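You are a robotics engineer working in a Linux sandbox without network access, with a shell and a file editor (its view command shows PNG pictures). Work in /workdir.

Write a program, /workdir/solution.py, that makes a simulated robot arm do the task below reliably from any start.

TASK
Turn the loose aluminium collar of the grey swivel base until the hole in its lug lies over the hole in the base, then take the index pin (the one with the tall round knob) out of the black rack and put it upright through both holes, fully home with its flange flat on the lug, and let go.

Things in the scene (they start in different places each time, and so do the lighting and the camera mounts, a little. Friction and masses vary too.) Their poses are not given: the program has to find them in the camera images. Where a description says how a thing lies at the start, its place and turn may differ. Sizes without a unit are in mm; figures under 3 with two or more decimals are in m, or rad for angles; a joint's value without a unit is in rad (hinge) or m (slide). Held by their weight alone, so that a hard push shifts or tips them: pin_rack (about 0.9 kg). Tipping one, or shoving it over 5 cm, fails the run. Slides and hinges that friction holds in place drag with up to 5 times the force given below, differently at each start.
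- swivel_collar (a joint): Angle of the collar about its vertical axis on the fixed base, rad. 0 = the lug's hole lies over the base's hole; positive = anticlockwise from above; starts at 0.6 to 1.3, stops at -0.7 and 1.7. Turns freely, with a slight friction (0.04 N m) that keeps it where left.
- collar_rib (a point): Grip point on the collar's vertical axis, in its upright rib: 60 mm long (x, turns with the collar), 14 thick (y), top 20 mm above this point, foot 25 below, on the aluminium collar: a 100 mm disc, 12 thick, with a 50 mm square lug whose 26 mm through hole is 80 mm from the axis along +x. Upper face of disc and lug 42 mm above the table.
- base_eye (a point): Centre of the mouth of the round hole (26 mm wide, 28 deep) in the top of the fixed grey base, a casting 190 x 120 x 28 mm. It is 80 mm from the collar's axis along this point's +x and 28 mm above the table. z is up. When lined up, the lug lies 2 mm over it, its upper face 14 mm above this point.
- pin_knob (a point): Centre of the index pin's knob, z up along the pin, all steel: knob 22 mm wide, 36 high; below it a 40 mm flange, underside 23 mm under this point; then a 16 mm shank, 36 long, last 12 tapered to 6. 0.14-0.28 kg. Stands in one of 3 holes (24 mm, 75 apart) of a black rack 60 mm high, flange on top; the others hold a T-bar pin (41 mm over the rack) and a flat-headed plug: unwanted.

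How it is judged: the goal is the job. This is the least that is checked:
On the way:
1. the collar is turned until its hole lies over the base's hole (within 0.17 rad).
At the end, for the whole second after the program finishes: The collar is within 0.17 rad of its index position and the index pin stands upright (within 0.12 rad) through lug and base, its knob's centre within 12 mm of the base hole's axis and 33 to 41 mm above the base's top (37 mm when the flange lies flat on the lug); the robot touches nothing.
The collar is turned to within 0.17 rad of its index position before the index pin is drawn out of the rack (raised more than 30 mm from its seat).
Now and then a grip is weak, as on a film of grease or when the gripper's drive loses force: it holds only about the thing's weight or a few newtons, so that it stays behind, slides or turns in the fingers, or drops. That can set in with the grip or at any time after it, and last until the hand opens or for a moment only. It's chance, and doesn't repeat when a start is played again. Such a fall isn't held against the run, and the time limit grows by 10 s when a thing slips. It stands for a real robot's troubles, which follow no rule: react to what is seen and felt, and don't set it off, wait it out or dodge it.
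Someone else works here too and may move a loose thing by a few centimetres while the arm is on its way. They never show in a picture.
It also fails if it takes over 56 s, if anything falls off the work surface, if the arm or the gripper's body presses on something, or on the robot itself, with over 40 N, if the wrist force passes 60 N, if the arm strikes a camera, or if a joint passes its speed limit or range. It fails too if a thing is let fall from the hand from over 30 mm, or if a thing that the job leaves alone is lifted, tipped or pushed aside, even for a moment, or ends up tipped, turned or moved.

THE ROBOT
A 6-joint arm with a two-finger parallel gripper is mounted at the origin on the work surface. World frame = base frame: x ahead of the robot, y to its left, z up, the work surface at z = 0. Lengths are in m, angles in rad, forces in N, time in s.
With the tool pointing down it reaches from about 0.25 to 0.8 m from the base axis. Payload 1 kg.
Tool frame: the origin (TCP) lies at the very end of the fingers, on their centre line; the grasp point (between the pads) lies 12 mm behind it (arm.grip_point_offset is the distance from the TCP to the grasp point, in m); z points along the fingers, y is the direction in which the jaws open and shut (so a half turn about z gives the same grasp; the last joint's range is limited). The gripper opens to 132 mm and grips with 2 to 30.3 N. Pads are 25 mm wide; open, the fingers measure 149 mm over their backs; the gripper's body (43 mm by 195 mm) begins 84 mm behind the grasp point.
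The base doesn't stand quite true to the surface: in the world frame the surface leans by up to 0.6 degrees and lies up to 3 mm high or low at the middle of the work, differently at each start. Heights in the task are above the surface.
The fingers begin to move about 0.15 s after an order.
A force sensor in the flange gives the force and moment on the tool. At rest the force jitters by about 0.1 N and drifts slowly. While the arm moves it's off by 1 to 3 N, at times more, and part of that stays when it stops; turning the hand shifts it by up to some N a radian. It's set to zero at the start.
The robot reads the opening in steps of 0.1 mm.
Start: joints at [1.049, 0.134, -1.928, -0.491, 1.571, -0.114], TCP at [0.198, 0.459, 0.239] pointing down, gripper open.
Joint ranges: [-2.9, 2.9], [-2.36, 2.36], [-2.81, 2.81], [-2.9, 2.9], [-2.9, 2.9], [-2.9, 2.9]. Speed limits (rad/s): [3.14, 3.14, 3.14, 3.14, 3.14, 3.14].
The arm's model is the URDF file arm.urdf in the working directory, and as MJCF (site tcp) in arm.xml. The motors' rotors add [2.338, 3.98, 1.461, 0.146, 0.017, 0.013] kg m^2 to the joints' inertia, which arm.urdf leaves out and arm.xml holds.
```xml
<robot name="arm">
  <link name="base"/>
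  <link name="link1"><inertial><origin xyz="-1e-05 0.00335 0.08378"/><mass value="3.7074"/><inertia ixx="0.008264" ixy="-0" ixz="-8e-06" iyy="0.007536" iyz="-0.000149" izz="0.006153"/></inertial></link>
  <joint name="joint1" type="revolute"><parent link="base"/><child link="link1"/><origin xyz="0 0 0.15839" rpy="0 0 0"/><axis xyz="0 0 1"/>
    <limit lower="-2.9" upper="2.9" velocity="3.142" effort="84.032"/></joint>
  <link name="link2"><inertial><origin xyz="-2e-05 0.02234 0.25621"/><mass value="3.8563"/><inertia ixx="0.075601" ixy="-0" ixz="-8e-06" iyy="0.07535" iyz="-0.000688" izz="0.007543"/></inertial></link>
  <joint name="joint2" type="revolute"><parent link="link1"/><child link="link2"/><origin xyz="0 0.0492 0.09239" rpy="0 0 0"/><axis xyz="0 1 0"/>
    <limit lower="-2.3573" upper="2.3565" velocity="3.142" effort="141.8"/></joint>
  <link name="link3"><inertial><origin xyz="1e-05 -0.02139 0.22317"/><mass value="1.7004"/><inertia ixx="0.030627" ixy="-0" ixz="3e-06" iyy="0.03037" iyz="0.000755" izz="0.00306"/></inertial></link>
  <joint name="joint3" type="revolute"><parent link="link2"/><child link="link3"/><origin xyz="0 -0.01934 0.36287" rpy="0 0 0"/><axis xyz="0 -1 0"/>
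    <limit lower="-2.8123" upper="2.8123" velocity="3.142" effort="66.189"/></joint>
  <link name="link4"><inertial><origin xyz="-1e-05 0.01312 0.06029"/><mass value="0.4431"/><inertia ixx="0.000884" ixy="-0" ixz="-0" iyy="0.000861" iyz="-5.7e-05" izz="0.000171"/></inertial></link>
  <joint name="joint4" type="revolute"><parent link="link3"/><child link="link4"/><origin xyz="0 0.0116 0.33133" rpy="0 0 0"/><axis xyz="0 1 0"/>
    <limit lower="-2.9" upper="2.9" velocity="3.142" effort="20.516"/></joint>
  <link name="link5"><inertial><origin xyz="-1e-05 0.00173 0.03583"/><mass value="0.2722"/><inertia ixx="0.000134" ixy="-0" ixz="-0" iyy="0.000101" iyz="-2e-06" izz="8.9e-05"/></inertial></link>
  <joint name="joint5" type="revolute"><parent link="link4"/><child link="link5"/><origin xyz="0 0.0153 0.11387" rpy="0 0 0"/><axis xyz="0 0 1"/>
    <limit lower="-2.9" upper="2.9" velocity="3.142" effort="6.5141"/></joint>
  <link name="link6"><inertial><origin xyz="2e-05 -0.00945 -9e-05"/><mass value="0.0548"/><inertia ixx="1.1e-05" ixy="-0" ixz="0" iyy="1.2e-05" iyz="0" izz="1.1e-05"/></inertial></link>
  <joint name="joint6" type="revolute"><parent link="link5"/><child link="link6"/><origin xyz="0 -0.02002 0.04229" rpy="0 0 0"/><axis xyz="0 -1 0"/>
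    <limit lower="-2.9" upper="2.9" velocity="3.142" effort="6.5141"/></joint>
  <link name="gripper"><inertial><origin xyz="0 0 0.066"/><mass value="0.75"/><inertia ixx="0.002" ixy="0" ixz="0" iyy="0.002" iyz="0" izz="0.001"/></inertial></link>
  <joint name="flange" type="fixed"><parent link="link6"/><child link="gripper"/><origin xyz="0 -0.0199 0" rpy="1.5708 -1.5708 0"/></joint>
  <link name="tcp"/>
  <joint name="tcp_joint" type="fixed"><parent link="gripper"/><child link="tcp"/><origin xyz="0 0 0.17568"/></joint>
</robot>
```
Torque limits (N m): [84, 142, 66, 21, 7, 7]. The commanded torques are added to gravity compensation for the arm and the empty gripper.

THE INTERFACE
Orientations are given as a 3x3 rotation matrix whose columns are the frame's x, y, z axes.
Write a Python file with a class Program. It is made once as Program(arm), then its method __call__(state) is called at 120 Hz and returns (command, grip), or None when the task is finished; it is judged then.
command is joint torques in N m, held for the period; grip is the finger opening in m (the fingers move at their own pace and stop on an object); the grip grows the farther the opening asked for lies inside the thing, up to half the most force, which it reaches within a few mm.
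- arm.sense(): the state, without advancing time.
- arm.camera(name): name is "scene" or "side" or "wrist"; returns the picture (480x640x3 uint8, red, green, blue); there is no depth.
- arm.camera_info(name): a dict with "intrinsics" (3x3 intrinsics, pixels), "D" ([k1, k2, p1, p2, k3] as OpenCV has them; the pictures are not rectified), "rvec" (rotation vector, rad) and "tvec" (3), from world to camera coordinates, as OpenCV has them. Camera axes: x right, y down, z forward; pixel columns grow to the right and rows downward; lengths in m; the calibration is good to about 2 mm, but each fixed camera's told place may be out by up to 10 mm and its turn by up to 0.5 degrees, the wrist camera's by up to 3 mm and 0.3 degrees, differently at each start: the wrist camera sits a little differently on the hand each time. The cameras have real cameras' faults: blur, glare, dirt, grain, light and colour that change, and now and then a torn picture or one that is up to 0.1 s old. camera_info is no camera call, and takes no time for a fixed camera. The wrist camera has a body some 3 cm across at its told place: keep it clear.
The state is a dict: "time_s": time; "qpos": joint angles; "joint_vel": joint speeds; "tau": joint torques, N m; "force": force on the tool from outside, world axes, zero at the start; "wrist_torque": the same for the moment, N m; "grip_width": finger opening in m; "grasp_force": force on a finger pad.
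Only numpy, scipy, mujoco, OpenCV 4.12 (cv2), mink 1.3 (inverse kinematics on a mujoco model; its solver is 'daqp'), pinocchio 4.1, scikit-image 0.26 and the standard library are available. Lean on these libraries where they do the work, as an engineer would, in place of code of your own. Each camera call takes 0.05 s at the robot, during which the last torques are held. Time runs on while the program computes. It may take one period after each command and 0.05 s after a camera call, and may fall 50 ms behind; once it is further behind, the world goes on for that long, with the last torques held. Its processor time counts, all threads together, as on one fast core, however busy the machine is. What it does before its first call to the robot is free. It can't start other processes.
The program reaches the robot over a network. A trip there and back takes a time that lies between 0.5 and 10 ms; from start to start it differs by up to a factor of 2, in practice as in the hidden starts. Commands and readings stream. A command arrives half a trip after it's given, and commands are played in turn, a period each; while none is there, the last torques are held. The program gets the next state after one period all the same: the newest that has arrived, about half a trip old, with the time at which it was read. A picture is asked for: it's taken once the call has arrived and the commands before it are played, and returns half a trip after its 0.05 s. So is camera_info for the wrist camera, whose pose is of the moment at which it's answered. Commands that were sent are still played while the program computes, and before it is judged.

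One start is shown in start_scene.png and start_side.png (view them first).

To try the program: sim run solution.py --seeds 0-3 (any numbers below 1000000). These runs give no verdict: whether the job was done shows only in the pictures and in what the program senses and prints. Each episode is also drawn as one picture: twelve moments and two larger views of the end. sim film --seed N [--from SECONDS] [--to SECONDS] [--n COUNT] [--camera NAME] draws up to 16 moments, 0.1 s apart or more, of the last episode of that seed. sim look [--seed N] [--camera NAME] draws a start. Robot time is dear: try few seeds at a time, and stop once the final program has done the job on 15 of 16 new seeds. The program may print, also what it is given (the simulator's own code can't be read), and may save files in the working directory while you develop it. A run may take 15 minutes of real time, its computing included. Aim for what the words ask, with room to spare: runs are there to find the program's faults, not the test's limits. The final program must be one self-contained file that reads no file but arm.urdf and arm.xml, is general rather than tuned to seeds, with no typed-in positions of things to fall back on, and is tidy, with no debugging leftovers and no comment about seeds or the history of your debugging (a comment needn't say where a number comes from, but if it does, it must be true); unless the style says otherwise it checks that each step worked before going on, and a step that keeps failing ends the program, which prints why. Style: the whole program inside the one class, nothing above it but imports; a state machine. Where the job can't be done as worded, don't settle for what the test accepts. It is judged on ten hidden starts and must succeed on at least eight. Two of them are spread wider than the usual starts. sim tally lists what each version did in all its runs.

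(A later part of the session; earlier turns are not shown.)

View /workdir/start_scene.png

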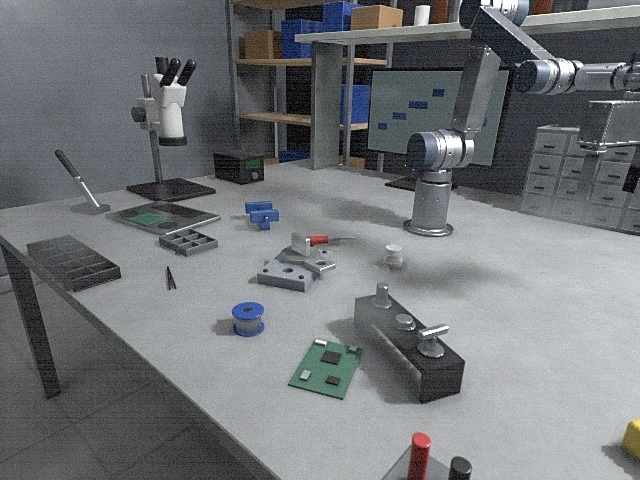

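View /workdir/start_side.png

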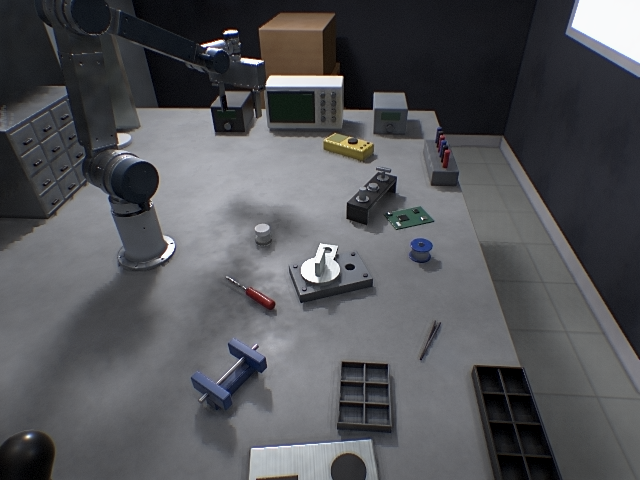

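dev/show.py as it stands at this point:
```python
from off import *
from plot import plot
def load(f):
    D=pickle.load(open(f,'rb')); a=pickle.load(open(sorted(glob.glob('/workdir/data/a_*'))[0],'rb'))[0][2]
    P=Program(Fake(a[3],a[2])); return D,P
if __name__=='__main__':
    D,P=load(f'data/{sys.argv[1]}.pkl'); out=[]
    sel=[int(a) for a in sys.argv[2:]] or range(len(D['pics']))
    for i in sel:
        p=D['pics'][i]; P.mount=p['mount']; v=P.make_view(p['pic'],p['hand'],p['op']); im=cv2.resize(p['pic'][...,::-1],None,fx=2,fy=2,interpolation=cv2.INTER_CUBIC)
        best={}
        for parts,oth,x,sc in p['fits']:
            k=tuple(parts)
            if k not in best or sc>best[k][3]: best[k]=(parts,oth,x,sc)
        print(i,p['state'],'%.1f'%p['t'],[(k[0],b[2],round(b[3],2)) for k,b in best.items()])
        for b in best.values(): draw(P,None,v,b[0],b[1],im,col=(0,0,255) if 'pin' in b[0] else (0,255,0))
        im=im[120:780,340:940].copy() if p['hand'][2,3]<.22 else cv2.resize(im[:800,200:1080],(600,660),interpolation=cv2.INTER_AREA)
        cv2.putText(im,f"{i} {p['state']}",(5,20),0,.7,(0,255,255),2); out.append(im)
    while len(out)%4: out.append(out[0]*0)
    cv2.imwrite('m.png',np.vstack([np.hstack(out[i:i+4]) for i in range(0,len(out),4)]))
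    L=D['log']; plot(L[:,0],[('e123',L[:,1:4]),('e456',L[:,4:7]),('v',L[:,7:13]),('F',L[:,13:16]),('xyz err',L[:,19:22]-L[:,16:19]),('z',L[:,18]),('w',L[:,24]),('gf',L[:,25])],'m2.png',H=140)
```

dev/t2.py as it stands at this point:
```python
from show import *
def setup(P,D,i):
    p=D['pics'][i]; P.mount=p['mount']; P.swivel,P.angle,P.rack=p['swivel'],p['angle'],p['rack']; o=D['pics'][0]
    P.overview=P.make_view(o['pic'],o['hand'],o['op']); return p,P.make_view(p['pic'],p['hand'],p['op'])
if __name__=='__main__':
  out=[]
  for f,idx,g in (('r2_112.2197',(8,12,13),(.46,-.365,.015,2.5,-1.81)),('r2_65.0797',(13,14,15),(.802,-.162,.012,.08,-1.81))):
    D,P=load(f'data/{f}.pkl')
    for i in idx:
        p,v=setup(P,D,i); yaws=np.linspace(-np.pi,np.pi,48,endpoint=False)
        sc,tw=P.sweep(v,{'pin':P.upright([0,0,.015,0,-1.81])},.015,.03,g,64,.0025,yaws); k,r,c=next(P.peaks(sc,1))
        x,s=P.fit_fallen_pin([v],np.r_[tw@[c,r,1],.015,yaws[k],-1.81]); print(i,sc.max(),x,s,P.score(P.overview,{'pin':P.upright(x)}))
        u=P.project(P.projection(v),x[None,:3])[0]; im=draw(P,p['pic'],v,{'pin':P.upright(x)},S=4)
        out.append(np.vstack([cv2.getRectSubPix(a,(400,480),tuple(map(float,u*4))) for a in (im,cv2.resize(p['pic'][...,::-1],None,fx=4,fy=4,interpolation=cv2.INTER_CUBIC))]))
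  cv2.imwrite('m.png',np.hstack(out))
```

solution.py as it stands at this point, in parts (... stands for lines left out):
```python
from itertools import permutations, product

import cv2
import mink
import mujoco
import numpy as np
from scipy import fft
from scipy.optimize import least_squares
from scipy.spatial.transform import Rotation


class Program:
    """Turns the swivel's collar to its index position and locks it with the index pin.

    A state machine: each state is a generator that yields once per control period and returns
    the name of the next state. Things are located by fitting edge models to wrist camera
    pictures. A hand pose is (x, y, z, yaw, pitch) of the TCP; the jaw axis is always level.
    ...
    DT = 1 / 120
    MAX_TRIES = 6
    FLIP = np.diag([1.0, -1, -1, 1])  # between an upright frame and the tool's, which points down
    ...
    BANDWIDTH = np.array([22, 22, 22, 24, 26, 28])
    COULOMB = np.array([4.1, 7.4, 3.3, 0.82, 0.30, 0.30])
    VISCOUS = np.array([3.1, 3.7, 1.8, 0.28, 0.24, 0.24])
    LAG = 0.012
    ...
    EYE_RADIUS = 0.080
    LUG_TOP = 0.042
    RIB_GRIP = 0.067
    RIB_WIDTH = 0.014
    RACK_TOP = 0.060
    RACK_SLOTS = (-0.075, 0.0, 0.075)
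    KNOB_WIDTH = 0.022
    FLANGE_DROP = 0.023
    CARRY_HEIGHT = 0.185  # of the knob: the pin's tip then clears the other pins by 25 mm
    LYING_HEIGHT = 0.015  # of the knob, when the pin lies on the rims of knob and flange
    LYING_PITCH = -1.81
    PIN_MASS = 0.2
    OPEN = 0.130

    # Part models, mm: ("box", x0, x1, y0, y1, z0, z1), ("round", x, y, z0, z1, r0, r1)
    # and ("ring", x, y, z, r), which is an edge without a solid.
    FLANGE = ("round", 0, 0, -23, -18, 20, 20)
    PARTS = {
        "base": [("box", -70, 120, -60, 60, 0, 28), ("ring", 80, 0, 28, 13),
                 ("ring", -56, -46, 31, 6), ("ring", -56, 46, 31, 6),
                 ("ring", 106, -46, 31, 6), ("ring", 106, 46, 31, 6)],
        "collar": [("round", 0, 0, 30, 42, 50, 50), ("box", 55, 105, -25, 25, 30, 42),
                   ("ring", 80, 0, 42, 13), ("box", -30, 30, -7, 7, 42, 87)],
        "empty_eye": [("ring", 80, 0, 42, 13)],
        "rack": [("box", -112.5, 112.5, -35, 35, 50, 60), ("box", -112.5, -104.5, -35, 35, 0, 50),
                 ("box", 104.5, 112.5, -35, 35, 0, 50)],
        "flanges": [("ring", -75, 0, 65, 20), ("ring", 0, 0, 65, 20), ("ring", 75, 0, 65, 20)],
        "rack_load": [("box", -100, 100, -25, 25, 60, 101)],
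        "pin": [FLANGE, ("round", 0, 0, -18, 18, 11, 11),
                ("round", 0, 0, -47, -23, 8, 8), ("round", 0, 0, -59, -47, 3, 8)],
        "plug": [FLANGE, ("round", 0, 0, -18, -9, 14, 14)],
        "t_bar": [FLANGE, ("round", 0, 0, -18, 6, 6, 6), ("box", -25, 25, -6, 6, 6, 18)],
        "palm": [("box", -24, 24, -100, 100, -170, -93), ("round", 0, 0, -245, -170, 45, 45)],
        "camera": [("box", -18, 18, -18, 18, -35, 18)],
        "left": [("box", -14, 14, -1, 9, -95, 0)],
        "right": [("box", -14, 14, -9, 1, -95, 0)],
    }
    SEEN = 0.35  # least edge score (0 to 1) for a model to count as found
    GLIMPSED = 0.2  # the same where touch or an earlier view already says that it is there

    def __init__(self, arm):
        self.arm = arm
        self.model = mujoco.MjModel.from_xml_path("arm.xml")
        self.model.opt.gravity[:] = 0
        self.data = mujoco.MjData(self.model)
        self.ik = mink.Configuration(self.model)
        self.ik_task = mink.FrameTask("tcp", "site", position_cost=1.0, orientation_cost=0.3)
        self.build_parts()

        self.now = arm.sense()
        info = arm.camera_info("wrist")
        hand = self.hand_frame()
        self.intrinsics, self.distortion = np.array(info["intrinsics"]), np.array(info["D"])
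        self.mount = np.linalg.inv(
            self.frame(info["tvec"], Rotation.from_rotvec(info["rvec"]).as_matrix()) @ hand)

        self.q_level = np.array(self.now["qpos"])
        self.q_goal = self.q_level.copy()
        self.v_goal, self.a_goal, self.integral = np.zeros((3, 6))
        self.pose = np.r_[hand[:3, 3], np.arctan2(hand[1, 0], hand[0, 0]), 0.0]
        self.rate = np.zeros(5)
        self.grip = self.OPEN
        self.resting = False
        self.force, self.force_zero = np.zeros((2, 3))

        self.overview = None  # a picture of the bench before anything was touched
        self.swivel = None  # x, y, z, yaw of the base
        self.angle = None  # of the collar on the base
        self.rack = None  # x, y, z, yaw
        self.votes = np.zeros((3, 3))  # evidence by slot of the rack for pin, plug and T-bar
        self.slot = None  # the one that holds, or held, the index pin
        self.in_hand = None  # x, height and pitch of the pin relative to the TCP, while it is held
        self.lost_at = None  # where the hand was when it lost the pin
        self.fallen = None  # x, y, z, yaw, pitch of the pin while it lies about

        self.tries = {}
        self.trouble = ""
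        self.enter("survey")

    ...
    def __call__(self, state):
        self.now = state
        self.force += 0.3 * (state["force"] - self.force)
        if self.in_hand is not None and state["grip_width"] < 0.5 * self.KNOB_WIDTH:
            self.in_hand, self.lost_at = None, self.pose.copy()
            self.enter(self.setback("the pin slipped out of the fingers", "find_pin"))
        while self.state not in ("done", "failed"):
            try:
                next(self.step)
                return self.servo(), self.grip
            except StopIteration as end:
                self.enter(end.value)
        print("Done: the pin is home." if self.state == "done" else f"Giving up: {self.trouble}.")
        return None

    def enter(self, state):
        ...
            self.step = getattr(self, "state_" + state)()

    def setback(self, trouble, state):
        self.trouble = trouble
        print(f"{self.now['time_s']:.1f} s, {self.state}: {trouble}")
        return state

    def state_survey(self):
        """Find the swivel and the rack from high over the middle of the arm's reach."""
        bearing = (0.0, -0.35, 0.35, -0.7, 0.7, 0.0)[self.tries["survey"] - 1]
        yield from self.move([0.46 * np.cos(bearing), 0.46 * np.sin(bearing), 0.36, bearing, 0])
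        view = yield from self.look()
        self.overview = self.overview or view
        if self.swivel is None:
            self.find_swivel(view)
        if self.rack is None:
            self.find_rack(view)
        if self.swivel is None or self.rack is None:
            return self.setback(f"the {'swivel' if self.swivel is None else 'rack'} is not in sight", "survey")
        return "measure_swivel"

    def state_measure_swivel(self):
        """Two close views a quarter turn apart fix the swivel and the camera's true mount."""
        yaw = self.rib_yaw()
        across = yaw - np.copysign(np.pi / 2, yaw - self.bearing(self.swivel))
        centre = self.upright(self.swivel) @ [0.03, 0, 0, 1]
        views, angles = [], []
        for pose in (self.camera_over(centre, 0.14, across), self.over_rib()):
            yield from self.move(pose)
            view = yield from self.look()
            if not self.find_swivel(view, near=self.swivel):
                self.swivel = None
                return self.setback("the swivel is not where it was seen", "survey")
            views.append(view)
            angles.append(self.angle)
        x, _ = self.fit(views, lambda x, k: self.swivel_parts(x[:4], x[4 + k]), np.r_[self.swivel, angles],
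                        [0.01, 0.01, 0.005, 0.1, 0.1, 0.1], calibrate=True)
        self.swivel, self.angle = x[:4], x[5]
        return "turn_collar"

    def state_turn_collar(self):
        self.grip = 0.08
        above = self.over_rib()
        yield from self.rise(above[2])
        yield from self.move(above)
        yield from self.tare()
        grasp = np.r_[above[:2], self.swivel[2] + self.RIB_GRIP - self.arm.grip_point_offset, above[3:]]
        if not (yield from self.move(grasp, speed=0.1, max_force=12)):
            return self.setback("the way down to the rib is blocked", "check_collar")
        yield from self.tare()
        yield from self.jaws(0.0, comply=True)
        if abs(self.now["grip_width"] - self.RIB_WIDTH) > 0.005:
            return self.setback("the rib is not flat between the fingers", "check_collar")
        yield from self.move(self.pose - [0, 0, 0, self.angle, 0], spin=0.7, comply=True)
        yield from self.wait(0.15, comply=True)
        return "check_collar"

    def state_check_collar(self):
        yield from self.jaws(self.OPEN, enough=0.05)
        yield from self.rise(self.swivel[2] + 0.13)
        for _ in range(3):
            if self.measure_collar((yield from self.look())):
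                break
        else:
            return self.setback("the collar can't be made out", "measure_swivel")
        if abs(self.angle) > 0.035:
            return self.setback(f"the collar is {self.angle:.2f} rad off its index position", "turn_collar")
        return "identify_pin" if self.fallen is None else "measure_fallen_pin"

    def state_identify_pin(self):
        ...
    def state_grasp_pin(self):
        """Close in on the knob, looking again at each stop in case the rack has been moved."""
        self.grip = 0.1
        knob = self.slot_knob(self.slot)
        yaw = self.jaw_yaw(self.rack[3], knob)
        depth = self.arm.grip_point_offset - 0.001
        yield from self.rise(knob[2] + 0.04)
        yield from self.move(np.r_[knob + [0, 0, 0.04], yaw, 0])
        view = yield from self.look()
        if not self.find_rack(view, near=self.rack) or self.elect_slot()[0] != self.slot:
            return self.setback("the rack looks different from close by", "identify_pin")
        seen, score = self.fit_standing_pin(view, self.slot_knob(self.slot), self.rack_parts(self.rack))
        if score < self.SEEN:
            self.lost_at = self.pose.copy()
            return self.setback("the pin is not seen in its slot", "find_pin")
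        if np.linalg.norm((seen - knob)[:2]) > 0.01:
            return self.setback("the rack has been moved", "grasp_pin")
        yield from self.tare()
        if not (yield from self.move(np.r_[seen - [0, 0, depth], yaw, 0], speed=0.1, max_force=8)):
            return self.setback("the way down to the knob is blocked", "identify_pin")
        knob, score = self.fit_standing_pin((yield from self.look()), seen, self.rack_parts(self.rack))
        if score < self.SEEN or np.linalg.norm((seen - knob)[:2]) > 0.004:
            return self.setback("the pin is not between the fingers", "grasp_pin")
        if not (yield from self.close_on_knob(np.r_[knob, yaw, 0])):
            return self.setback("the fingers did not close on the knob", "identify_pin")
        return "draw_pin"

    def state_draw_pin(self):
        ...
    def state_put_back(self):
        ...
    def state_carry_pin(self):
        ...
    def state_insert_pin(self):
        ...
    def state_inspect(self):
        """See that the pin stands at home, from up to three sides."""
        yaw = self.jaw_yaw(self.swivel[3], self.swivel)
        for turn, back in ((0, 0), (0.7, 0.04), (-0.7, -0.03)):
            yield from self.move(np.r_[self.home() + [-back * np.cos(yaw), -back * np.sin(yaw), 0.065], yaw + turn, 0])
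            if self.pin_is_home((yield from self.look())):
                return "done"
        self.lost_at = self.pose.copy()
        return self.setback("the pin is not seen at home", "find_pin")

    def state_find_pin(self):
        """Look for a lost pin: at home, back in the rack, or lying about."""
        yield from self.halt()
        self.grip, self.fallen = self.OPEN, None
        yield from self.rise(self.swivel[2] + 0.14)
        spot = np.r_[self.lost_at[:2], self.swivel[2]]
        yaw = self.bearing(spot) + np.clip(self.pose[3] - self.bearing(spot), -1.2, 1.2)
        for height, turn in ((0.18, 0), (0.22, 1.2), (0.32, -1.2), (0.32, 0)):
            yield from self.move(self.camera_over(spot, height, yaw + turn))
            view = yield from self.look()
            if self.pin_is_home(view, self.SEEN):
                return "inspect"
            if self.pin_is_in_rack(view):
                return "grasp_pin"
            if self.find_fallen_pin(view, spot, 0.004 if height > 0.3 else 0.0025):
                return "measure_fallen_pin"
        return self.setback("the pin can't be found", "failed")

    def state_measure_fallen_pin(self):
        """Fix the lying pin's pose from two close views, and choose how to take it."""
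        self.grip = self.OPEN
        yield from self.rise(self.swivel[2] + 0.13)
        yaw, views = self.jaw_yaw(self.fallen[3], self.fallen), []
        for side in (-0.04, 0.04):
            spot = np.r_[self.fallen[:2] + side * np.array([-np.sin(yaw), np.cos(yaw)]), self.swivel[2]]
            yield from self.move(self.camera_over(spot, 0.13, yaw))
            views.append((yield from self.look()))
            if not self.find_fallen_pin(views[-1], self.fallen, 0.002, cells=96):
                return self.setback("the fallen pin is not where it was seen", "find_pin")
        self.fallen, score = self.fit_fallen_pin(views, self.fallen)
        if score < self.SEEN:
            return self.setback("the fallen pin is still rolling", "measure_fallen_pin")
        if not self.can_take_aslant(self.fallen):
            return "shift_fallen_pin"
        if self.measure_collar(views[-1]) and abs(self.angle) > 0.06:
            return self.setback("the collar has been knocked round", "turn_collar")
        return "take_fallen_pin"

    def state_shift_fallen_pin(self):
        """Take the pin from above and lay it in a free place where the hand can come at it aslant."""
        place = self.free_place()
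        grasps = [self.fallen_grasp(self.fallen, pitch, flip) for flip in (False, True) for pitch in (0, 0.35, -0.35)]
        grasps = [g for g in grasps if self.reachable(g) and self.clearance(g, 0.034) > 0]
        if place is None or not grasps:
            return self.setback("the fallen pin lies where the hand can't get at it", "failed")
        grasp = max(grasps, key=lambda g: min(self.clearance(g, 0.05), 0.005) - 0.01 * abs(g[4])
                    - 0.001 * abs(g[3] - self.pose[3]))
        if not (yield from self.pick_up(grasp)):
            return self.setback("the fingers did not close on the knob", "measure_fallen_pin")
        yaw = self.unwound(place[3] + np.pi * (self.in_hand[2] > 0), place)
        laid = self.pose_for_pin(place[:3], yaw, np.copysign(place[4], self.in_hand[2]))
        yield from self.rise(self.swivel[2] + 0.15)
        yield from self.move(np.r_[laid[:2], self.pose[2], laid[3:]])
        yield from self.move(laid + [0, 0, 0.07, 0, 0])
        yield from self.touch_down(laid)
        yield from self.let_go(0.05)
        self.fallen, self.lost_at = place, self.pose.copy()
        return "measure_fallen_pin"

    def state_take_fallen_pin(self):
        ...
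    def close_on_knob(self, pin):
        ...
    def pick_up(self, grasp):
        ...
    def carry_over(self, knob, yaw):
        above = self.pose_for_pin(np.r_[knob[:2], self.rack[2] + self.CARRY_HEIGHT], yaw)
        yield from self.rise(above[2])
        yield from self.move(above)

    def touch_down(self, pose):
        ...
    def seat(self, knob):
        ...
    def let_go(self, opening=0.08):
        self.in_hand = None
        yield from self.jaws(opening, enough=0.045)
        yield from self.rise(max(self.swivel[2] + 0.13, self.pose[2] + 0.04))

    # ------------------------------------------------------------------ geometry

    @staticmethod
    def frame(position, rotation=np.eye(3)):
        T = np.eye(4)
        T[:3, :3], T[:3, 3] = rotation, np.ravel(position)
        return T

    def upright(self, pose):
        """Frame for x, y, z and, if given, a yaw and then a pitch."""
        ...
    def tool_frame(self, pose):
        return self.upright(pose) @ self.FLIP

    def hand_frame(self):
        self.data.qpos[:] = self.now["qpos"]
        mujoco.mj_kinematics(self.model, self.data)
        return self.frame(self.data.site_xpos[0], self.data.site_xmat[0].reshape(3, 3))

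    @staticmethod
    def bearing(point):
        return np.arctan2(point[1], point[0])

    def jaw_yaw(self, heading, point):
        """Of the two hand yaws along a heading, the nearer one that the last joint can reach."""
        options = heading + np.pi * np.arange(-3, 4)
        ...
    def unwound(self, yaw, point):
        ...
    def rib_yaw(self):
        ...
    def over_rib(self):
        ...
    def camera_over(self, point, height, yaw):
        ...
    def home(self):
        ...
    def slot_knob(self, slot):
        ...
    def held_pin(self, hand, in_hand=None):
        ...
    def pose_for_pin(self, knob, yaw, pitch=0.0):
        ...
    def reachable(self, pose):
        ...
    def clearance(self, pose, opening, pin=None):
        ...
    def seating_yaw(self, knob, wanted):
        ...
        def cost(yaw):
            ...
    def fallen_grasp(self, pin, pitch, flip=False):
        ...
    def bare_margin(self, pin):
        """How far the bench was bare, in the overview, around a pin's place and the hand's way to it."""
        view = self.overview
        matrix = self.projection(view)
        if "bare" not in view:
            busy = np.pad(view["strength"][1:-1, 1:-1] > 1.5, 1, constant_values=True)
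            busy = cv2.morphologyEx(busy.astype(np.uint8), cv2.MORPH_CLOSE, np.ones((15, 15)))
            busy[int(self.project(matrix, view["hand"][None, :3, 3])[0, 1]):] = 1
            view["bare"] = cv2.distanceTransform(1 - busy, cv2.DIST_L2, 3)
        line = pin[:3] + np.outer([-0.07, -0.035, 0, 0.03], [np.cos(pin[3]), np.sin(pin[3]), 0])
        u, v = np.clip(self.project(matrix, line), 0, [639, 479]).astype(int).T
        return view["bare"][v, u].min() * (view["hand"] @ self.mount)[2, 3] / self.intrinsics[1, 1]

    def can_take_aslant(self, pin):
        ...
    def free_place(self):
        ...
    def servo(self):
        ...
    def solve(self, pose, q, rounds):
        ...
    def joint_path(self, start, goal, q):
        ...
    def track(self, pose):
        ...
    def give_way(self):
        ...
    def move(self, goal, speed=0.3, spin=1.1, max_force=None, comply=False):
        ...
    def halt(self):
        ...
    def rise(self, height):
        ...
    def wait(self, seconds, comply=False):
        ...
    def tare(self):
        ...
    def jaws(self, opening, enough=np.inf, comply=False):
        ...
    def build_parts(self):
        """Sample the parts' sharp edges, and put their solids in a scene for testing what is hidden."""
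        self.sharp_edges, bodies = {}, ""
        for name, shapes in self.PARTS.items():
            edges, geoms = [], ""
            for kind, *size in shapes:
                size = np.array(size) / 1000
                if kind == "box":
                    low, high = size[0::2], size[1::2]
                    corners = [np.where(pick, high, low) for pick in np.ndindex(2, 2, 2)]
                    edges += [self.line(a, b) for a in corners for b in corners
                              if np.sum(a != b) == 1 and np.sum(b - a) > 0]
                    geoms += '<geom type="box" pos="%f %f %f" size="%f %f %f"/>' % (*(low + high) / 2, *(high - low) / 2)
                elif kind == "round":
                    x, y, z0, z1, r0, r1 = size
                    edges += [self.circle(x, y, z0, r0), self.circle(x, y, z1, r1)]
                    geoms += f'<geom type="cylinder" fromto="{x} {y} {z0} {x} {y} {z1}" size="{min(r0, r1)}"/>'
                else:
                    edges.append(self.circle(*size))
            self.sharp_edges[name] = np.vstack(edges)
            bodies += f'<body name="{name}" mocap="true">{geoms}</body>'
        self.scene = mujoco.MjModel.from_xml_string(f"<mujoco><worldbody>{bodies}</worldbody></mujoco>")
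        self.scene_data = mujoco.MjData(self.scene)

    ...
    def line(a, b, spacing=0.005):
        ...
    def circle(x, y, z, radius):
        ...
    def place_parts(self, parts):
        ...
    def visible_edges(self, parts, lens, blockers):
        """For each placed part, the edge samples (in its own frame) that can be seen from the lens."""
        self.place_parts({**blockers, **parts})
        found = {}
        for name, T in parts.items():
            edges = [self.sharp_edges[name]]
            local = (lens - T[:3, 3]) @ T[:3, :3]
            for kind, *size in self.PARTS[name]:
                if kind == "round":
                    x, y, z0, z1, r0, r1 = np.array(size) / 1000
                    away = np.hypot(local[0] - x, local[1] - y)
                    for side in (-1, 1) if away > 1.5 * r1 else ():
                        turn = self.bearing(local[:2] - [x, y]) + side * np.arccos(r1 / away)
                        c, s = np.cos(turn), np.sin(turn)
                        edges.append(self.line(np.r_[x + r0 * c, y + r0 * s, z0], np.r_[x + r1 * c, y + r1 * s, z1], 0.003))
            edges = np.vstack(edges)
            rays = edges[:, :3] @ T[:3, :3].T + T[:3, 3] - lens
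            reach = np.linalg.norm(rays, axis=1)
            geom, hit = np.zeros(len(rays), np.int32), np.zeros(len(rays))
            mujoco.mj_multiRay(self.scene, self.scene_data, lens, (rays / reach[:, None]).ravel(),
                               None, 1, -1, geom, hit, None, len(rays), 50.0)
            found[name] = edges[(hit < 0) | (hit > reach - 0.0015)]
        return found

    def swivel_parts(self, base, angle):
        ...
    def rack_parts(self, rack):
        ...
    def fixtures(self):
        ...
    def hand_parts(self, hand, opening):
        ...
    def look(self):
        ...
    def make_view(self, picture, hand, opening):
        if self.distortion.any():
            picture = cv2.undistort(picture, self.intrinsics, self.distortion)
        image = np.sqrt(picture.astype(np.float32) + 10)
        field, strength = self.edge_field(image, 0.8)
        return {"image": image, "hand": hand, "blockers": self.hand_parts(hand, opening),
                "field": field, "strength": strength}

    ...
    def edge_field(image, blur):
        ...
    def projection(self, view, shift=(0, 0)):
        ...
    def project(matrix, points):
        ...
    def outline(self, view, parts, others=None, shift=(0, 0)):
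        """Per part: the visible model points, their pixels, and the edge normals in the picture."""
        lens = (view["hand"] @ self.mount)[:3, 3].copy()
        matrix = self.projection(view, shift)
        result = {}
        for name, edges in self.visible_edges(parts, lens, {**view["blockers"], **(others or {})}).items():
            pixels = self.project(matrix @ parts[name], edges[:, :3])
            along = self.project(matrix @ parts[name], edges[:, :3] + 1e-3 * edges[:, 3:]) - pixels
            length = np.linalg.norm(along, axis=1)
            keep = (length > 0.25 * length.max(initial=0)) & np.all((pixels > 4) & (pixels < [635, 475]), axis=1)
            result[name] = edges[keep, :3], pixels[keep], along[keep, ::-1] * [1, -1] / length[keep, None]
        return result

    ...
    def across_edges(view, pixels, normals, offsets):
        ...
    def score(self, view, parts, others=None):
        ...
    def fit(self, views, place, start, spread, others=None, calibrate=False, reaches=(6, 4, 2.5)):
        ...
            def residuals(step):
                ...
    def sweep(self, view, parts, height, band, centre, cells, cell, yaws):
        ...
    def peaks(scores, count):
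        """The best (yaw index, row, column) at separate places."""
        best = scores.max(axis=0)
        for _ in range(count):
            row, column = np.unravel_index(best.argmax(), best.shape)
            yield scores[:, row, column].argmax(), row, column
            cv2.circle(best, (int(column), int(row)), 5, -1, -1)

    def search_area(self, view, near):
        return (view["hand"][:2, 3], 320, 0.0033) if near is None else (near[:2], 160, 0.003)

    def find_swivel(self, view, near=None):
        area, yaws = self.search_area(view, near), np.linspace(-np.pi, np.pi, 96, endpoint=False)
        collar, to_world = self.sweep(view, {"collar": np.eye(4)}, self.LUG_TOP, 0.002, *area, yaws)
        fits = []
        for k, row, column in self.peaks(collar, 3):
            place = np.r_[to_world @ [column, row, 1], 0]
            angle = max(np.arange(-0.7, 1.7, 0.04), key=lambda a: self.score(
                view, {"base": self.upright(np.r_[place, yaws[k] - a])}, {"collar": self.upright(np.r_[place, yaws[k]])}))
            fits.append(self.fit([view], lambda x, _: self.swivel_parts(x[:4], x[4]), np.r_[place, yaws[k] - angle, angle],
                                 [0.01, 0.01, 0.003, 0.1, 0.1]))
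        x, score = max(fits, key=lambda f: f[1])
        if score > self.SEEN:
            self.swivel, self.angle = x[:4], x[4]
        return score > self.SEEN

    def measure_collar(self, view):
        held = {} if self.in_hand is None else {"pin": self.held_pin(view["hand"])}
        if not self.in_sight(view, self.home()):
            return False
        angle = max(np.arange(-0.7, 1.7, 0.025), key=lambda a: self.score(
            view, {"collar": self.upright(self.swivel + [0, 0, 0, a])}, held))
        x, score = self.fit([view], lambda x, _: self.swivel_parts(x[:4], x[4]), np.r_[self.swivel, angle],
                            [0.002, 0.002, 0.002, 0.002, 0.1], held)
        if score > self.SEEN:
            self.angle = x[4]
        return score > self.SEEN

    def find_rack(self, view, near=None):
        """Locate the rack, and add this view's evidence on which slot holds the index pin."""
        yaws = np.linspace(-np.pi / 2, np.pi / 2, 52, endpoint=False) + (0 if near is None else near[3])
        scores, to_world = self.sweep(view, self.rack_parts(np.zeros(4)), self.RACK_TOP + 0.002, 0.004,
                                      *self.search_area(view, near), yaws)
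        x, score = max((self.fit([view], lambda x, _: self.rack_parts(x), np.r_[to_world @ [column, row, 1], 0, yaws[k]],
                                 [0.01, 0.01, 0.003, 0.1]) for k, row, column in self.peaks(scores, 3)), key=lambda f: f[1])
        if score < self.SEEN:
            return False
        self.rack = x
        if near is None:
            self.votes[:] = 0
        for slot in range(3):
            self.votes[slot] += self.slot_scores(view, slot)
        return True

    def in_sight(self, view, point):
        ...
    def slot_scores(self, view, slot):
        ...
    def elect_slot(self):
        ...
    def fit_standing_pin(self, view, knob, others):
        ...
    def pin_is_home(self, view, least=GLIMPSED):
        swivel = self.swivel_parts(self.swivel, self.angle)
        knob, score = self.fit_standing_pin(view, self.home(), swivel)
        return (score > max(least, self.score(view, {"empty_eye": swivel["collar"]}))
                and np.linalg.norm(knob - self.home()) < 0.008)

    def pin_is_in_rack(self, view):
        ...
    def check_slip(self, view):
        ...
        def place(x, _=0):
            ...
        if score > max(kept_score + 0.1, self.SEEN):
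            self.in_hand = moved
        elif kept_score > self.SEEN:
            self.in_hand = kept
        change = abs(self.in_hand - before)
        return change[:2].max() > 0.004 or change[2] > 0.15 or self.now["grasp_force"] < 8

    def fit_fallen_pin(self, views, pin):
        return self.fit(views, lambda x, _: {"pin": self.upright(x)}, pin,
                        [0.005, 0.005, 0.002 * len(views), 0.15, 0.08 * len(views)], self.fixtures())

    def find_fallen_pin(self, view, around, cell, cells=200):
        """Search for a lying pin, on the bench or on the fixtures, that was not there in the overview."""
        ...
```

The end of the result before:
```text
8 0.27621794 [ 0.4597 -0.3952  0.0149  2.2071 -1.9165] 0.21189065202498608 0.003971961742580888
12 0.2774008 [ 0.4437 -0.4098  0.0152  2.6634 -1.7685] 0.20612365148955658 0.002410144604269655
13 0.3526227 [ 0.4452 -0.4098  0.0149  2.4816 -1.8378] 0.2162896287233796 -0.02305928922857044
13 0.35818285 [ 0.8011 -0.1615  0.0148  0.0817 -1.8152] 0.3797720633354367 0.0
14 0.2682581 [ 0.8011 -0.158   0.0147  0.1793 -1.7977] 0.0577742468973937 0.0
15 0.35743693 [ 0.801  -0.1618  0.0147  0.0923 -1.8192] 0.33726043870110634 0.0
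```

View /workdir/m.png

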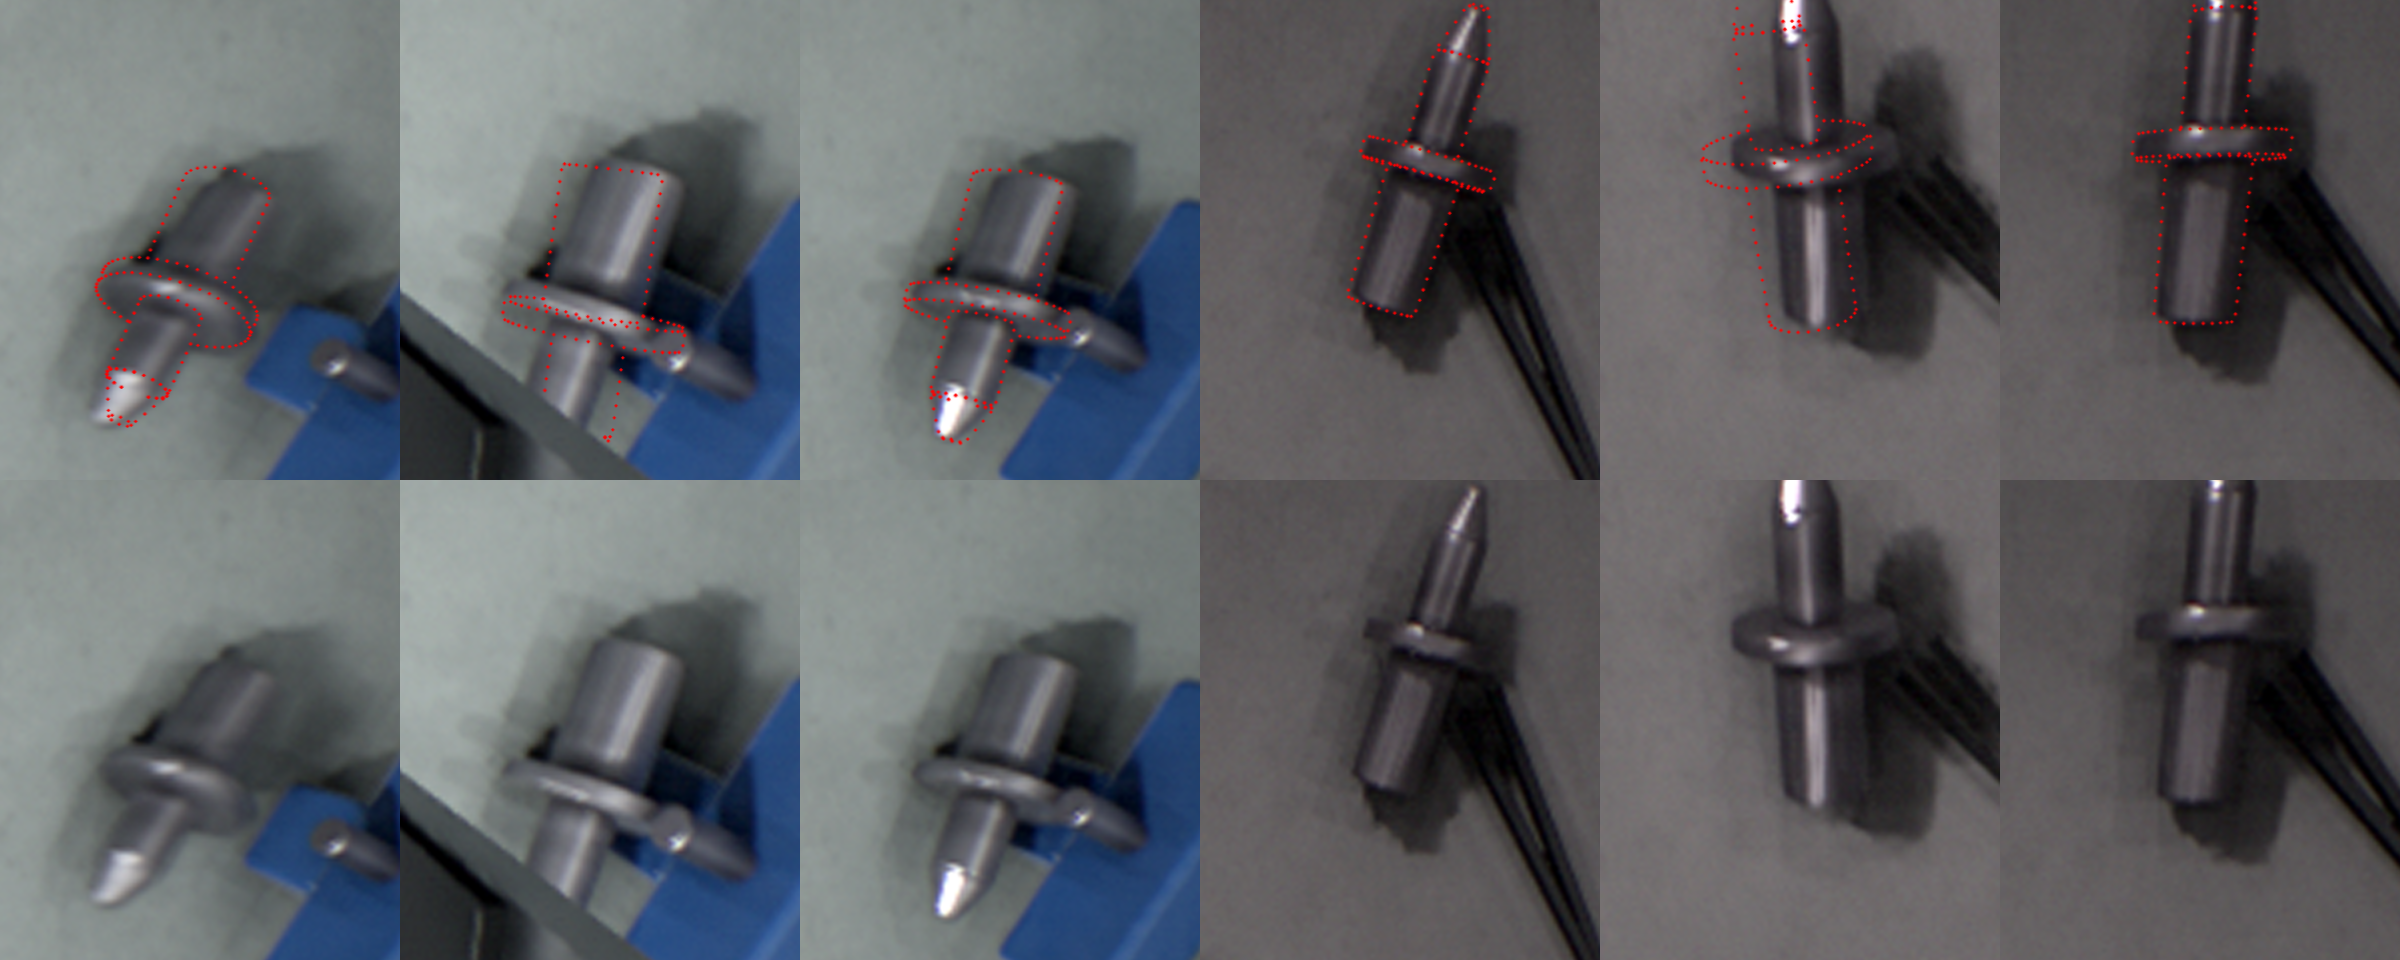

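```bash
cd /workdir; cat > dev/ed.py <<'E'
s=open('/workdir/solution.py').read()
def between(a,b,new):
    global s
    i=s.index(a); j=s.index(b,i) if b else len(s); s=s[:i]+new+s[j:]
def rep(a,b):
    global s
    assert s.count(a)==1,(a,s.count(a)); s=s.replace(a,b)
def save(): open('/workdir/solution.py','w').write(s)
E
cat > dev/edit2.py <<'E'
from ed import *
rep('''("round", x, y, z0, z1, r0, r1)
    # and ("ring", x, y, z, r), which is an edge without a solid.''','''("round", x, y, z0, z1, r0, r1), "rod" for
    # a round without sharp rims, and ("ring", x, y, z, r) for an edge without a solid.''')
rep('("round", 0, 0, -47, -23, 8, 8), ("round", 0, 0, -59, -47, 3, 8)]','("rod", 0, 0, -47, -23, 8, 8), ("rod", 0, 0, -59, -47, 3, 8), ("ring", 0, 0, -59, 3)]')
rep('''                elif kind == "round":
                    x, y, z0, z1, r0, r1 = size
                    edges += [self.circle(x, y, z0, r0), self.circle(x, y, z1, r1)]
''','''                elif kind in ("round", "rod"):
                    x, y, z0, z1, r0, r1 = size
                    if kind == "round":
                        edges += [self.circle(x, y, z0, r0), self.circle(x, y, z1, r1)]
''')
rep('''                if kind == "round":
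                    x, y, z0, z1, r0, r1 = np.array''','''                if kind in ("round", "rod"):
                    x, y, z0, z1, r0, r1 = np.array''')
rep('''z1], 0.003))''','''z1], 0.002))''')
between('    def state_survey','    def state_measure_swivel','''    def state_survey(self):
        """Find the swivel and the rack from high over the middle of the arm's reach."""
        self.grip = self.OPEN
        for bearing in (0.0, -0.4, 0.4, -0.8, 0.8):
            yield from self.move([0.47 * np.cos(bearing), 0.47 * np.sin(bearing), 0.37, bearing, 0])
            view = yield from self.look()
            if bearing == 0:
                self.overview, self.overview_pose = view, self.pose.copy()
            if self.swivel is None:
                self.find_swivel(view)
            if self.rack is None:
                self.find_rack(view)
            if self.swivel is not None and self.rack is not None:
                return "identify_pin" if self.indexed else "measure_swivel"
        return self.setback(f"the {'swivel' if self.swivel is None else 'rack'} can't be found", "failed")

''')
rep('''        self.overview = None  # a picture of the bench before anything was touched
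''','''        self.overview = self.overview_pose = None  # the bench seen while the pin was in the rack
''')
rep('''        self.rack = None  # x, y, z, yaw
''','''        self.indexed = False  # the collar has been seen at its index position
        self.rack = None  # x, y, z, yaw
''')
rep('''        views, angles = [], []
''','''        views, angles, self.indexed = [], [], False
''')
rep('''        return "identify_pin" if self.fallen is None else "measure_fallen_pin"
''','''        self.indexed = True
        return "survey" if self.fallen is None else "measure_fallen_pin"
''')
between('    def state_find_pin','    def state_shift_fallen_pin','''    def state_find_pin(self):
        """Look for a lost pin: at home, back in the rack, or where the overview has changed."""
        yield from self.halt()
        self.grip, self.fallen = self.OPEN, None
        yield from self.rise(self.swivel[2] + 0.14)
        if abs(self.pose[4]) > 0.01:
            yield from self.move(np.r_[self.pose[:4], 0])
        yield from self.jaws(self.OPEN, enough=0.1)
        view = yield from self.look()
        if self.pin_is_home(view, self.SEEN):
            return "inspect"
        if self.pin_is_in_rack(view):
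            return "grasp_pin"
        yield from self.move(self.overview_pose)
        view = yield from self.look()
        if self.pin_is_in_rack(view):
            return "grasp_pin"
        spots = [spot for spot in self.changes(view) if all(np.linalg.norm(spot - s) > 0.04 for s in self.searched)]
        if not spots:
            return self.setback("the pin can't be found", "inspect")
        self.fallen = max((self.find_fallen_pin([view], spot) for spot in spots[:3]), key=lambda f: f[1])[0]
        return "measure_fallen_pin"

    def state_measure_fallen_pin(self):
        """Fix the lying pin's pose from three close views, and choose how to take it."""
        self.grip = self.OPEN
        yield from self.rise(self.swivel[2] + 0.13)
        yaw, views = self.jaw_yaw(self.fallen[3], self.fallen), []
        for ahead, left in ((0, -0.05), (-0.03, 0), (0, 0.05)):
            spot = self.upright(np.r_[self.fallen[:2], self.swivel[2], yaw]) @ [ahead, left, 0, 1]
            yield from self.move(self.camera_over(spot, 0.13, yaw))
            views.append((yield from self.look()))
        self.fallen, score = self.find_fallen_pin(views, self.fallen[:2])
        if score < self.LYING_SEEN:
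            self.searched.append(self.fallen[:2])
            return self.setback("no pin lies where the bench has changed", "find_pin")
        if not self.can_take_aslant(self.fallen):
            return "shift_fallen_pin"
        if self.measure_collar(views[-1]) and abs(self.angle) > 0.06:
            return self.setback("the collar has been knocked round", "turn_collar")
        return "take_fallen_pin"

''')
rep('''        self.lost_at = None  # where the hand was when it lost the pin
''','''        self.searched = []  # places where a lost pin was looked for in vain
''')
rep('''self.in_hand, self.lost_at = None, self.pose.copy()''','''self.in_hand, self.searched = None, []''')
rep('''            self.lost_at = self.pose.copy()
            return self.setback("the pin is not seen in''','''            return self.setback("the pin is not seen in''')
rep('''        self.lost_at = self.pose.copy()
''','')
rep('self.fallen, self.lost_at = place, self.pose.copy()','self.fallen = place')
rep('''    GLIMPSED =''','''    LYING_SEEN = 0.2
    GLIMPSED =''')
between('    def sweep','    @staticmethod\n    def peaks','''    def sweep(self, view, templates, height, centre, cells, cell):
        """Correlate edge templates, rows of (x + iy, direction), with the picture laid out on a level plane.

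        Returns the scores by template, row and column, and the map from (column, row, 1) to (x, y).
        """
        to_world = np.c_[cell * np.eye(2), centre - cell * cells / 2]
        warp = self.projection(view) @ np.vstack([to_world, [0, 0, height], [0, 0, 1]])
        smooth = cv2.GaussianBlur(view["image"], (0, 0), 0.4 * cell * self.intrinsics[0, 0] / (view["lens"][2] - height))
        plan = cv2.warpPerspective(smooth, warp, (cells, cells), flags=cv2.INTER_LINEAR | cv2.WARP_INVERSE_MAP,
                                   borderMode=cv2.BORDER_REPLICATE)
        field = cv2.GaussianBlur(self.edge_field(plan, 0.6)[0], (0, 0), 0.6)
        spectrum = fft.fft2(field[..., 0] + 1j * field[..., 1])
        scores = np.empty((len(templates), cells, cells), np.float32)
        for k, edges in enumerate(templates):
            template = np.zeros((cells, cells), np.complex64)
            at = np.round(edges[:, 0] / cell)
            np.add.at(template, (at.imag.astype(int), at.real.astype(int)), -edges[:, 1] ** 2 / len(at))
            scores[k] = fft.ifft2(spectrum * fft.fft2(template).conj()).real
        return scores, to_world

    def template(self, parts, lens, height, band=np.inf):
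        """The parts' edges within a band around a level plane, cast onto that plane from the lens."""
        edges = np.vstack([np.c_[e[:, :3] @ parts[n][:3, :3].T + parts[n][:3, 3], e[:, 3:] @ parts[n][:3, :3].T]
                           for n, e in self.visible_edges(parts, lens, {}).items()])
        edges = edges[(abs(edges[:, 2] - height) < band) & (abs(edges[:, 5]) < 0.7)]
        start, end = ((lens + (p - lens) * (height - lens[2]) / (p[:, 2:] - lens[2])) @ [1, 1j, 0]
                      for p in (edges[:, :3], edges[:, :3] + 1e-3 * edges[:, 3:]))
        return np.c_[start, (end - start) / abs(end - start)]

    def sweep_flat(self, view, parts, height, near, yaws):
        """Sweep the parts' level edges at one height over the whole picture, or near a point."""
        edges = self.template(parts, np.array([0, 0, 3.0]), height, 0.004)
        area = (view["hand"][:2, 3], 320, 0.0033) if near is None else (near[:2], 160, 0.003)
        return self.sweep(view, [edges * np.exp(1j * yaw) for yaw in yaws], height, *area)

''')
between('    def search_area','        fits = []','''    def find_swivel(self, view, near=None):
        yaws = np.linspace(-np.pi, np.pi, 96, endpoint=False)
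        collar, to_world = self.sweep_flat(view, {"collar": np.eye(4)}, self.LUG_TOP, near, yaws)
''')
rep('''self.sweep(view, self.rack_parts(np.zeros(4)), self.RACK_TOP + 0.002, 0.004,
                                      *self.search_area(view, near), yaws)''','''self.sweep_flat(view, self.rack_parts(np.zeros(4)), self.RACK_TOP + 0.002, near, yaws)''')
rep('''"hand": hand, "blockers"''','''"hand": hand, "lens": (hand @ self.mount)[:3, 3].copy(), "blockers"''')
rep('''        lens = (view["hand"] @ self.mount)[:3, 3].copy()
''','')
rep('self.visible_edges(parts, lens, {**view','self.visible_edges(parts, view["lens"], {**view')
rep('(view["hand"] @ self.mount)[2, 3] / self','view["lens"][2] / self')
rep('''        swivel = self.swivel_parts(self.swivel, self.angle)
        knob,''','''        if not self.in_sight(view, self.home()):
            return False
        swivel = self.swivel_parts(self.swivel, self.angle)
        knob,''')
between('    def fit_fallen_pin',None,'''    def changes(self, view):
        """Places on the bench that look different from the overview, the most changed first."""
        ratio = cv2.GaussianBlur(np.log(view["image"] / self.overview["image"]).mean(axis=2), (0, 0), 1.5)
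        lighting = ndimage.median_filter(ratio[::8, ::8], 11)
        change = cv2.GaussianBlur(abs(ratio - cv2.resize(lighting, ratio.shape[::-1])), (0, 0), 6)
        change[360:] = 0
        to_bench = np.linalg.inv(self.projection(view) @ [[1, 0, 0], [0, 1, 0], [0, 0, 0.025], [0, 0, 1]])
        spots = [self.project(np.c_[to_bench[:, :2], np.zeros(3), to_bench[:, 2]] * -1 * -1, np.array([[u, v, 0]]))[0]
                 for v, u in peak_local_max(change, min_distance=15, num_peaks=6)]
        return [spot for spot in spots if 0.25 < np.linalg.norm(spot) < 0.82]

    def find_fallen_pin(self, views, around):
        """The best match for a pin lying near a point, on the bench or on a fixture, and its score."""
        yaws = np.linspace(-np.pi, np.pi, 48, endpoint=False)
        ways = [(0, self.LYING_PITCH), (0.013, -1.13)]
        if np.linalg.norm(around - self.swivel[:2]) < 0.16 or np.linalg.norm(around - self.rack[:2]) < 0.14:
            ways += [(0.015, -1.57), (0.028, self.LYING_PITCH), (0.042, self.LYING_PITCH), (0.06, self.LYING_PITCH)]
        found = []
        for lift, pitch in ways:
            z, total = self.swivel[2] + self.LYING_HEIGHT + lift, 0
            for view in views:
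                lens = view["lens"] - np.r_[around, 0]
                templates = [self.template({"pin": self.upright([0, 0, z, yaw, pitch])}, lens, z) for yaw in yaws]
                scores, to_world = self.sweep(view, templates, z, around, 128, 0.0018)
                total = total + scores / len(views)
            total[:, np.hypot(*(np.indices((128, 128)) - 64)) > 36] = -1
            k, row, column = next(self.peaks(total, 1))
            found.append((np.r_[to_world @ [column, row, 1], z, yaws[k], pitch], total[k, row, column]))
        pin, score = max(found, key=lambda f: f[1])
        pin, _ = self.fit(views, lambda x, _: {"pin": self.upright(x)}, pin, [0.002, 0.002, 0.002, 0.05, 0.05],
                          self.fixtures(), reaches=(2.5, 2.5))
        return pin, score
''')
rep('''        spots = [self.project(np.c_[to_bench[:, :2], np.zeros(3), to_bench[:, 2]] * -1 * -1, np.array([[u, v, 0]]))[0]
                 for v, u in peak_local_max(change, min_distance=15, num_peaks=6)]
''','''        pixels = peak_local_max(change, min_distance=15, num_peaks=6)[None, :, ::-1].astype(float)
        spots = cv2.perspectiveTransform(pixels, to_bench)[0]
''')
rep('from scipy import fft\n','from scipy import fft, ndimage\n')
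rep('import Rotation\n','import Rotation\nfrom skimage.feature import peak_local_max\n')
rep('''        yield from self.move(above)

    def touch''','''        yield from self.move(above, speed=0.14)

    def touch''')
save()
E
python3 dev/edit2.py; cat > dev/t2.py <<'E'
from show import *
def setup(P,D,i,o=0):
    p=D['pics'][i]; P.mount=p['mount']; P.swivel,P.angle,P.rack=p['swivel'],p['angle'],p['rack']; o=D['pics'][o]
    P.overview=P.make_view(o['pic'],o['hand'],o['op']); return p,P.make_view(p['pic'],p['hand'],p['op'])
def crop(P,p,v,x):
    u=P.project(P.projection(v),x[None,:3])[0]; im=draw(P,p['pic'],v,{'pin':P.upright(x)},S=3)
    return cv2.getRectSubPix(im,(330,400),tuple(map(float,u*3)))
if __name__=='__main__':
  out=[]
  for f,idx,g in (('r2_112.2197',(8,12,13),(.45,-.39)),('r2_65.0797',(13,14,15),(.81,-.15))):
    D,P=load(f'data/{f}.pkl'); V=[setup(P,D,i) for i in idx]
    for p,v in V:
        x,s=P.find_fallen_pin([v],np.array(g)); print(x,s); out.append(crop(P,p,v,x))
    t=time.process_time(); x,s=P.find_fallen_pin([v for p,v in V],np.array(g)); print('all',x,s,time.process_time()-t); out+=[crop(P,p,v,x) for p,v in V]
    print('neg',[P.find_fallen_pin([v for p,v in V],np.array(g))[1] for g in (P.swivel[:2],P.home()[:2],(.64,-.38))])
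  cv2.imwrite('m.png',np.vstack([np.hstack(out[:6]),np.hstack(out[6:])]))
E
OMP_NUM_THREADS=1 python3 dev/t2.py
```

View /workdir/m.png

```text
[ 0.4595 -0.3928  0.0152  2.2196 -1.7789] 0.38641393
[ 0.4289 -0.433   0.0145  2.2062 -1.7978] 0.39584577
[ 0.4455 -0.4093  0.0151  2.4885 -1.8382] 0.45686862
all [ 0.4197 -0.4223  0.0285 -2.7903 -1.1244] 0.3074253 0.5826935090000003
neg [np.float32(0.2785266), np.float32(0.39503604), np.float32(0.408862)]
[ 0.8017 -0.1619  0.0118  0.135  -1.7975] 0.5630366
[ 0.8025 -0.1585  0.0115  0.0046 -1.8208] 0.47562078
[ 0.8016 -0.1601  0.0119  0.0339 -1.8189] 0.57075953
all [ 0.8022 -0.159   0.011   0.0109 -1.8272] 0.5229682 0.7696261810000014
neg [np.float32(0.27320865), np.float32(0.29367703), np.float32(0.27077192)]
```

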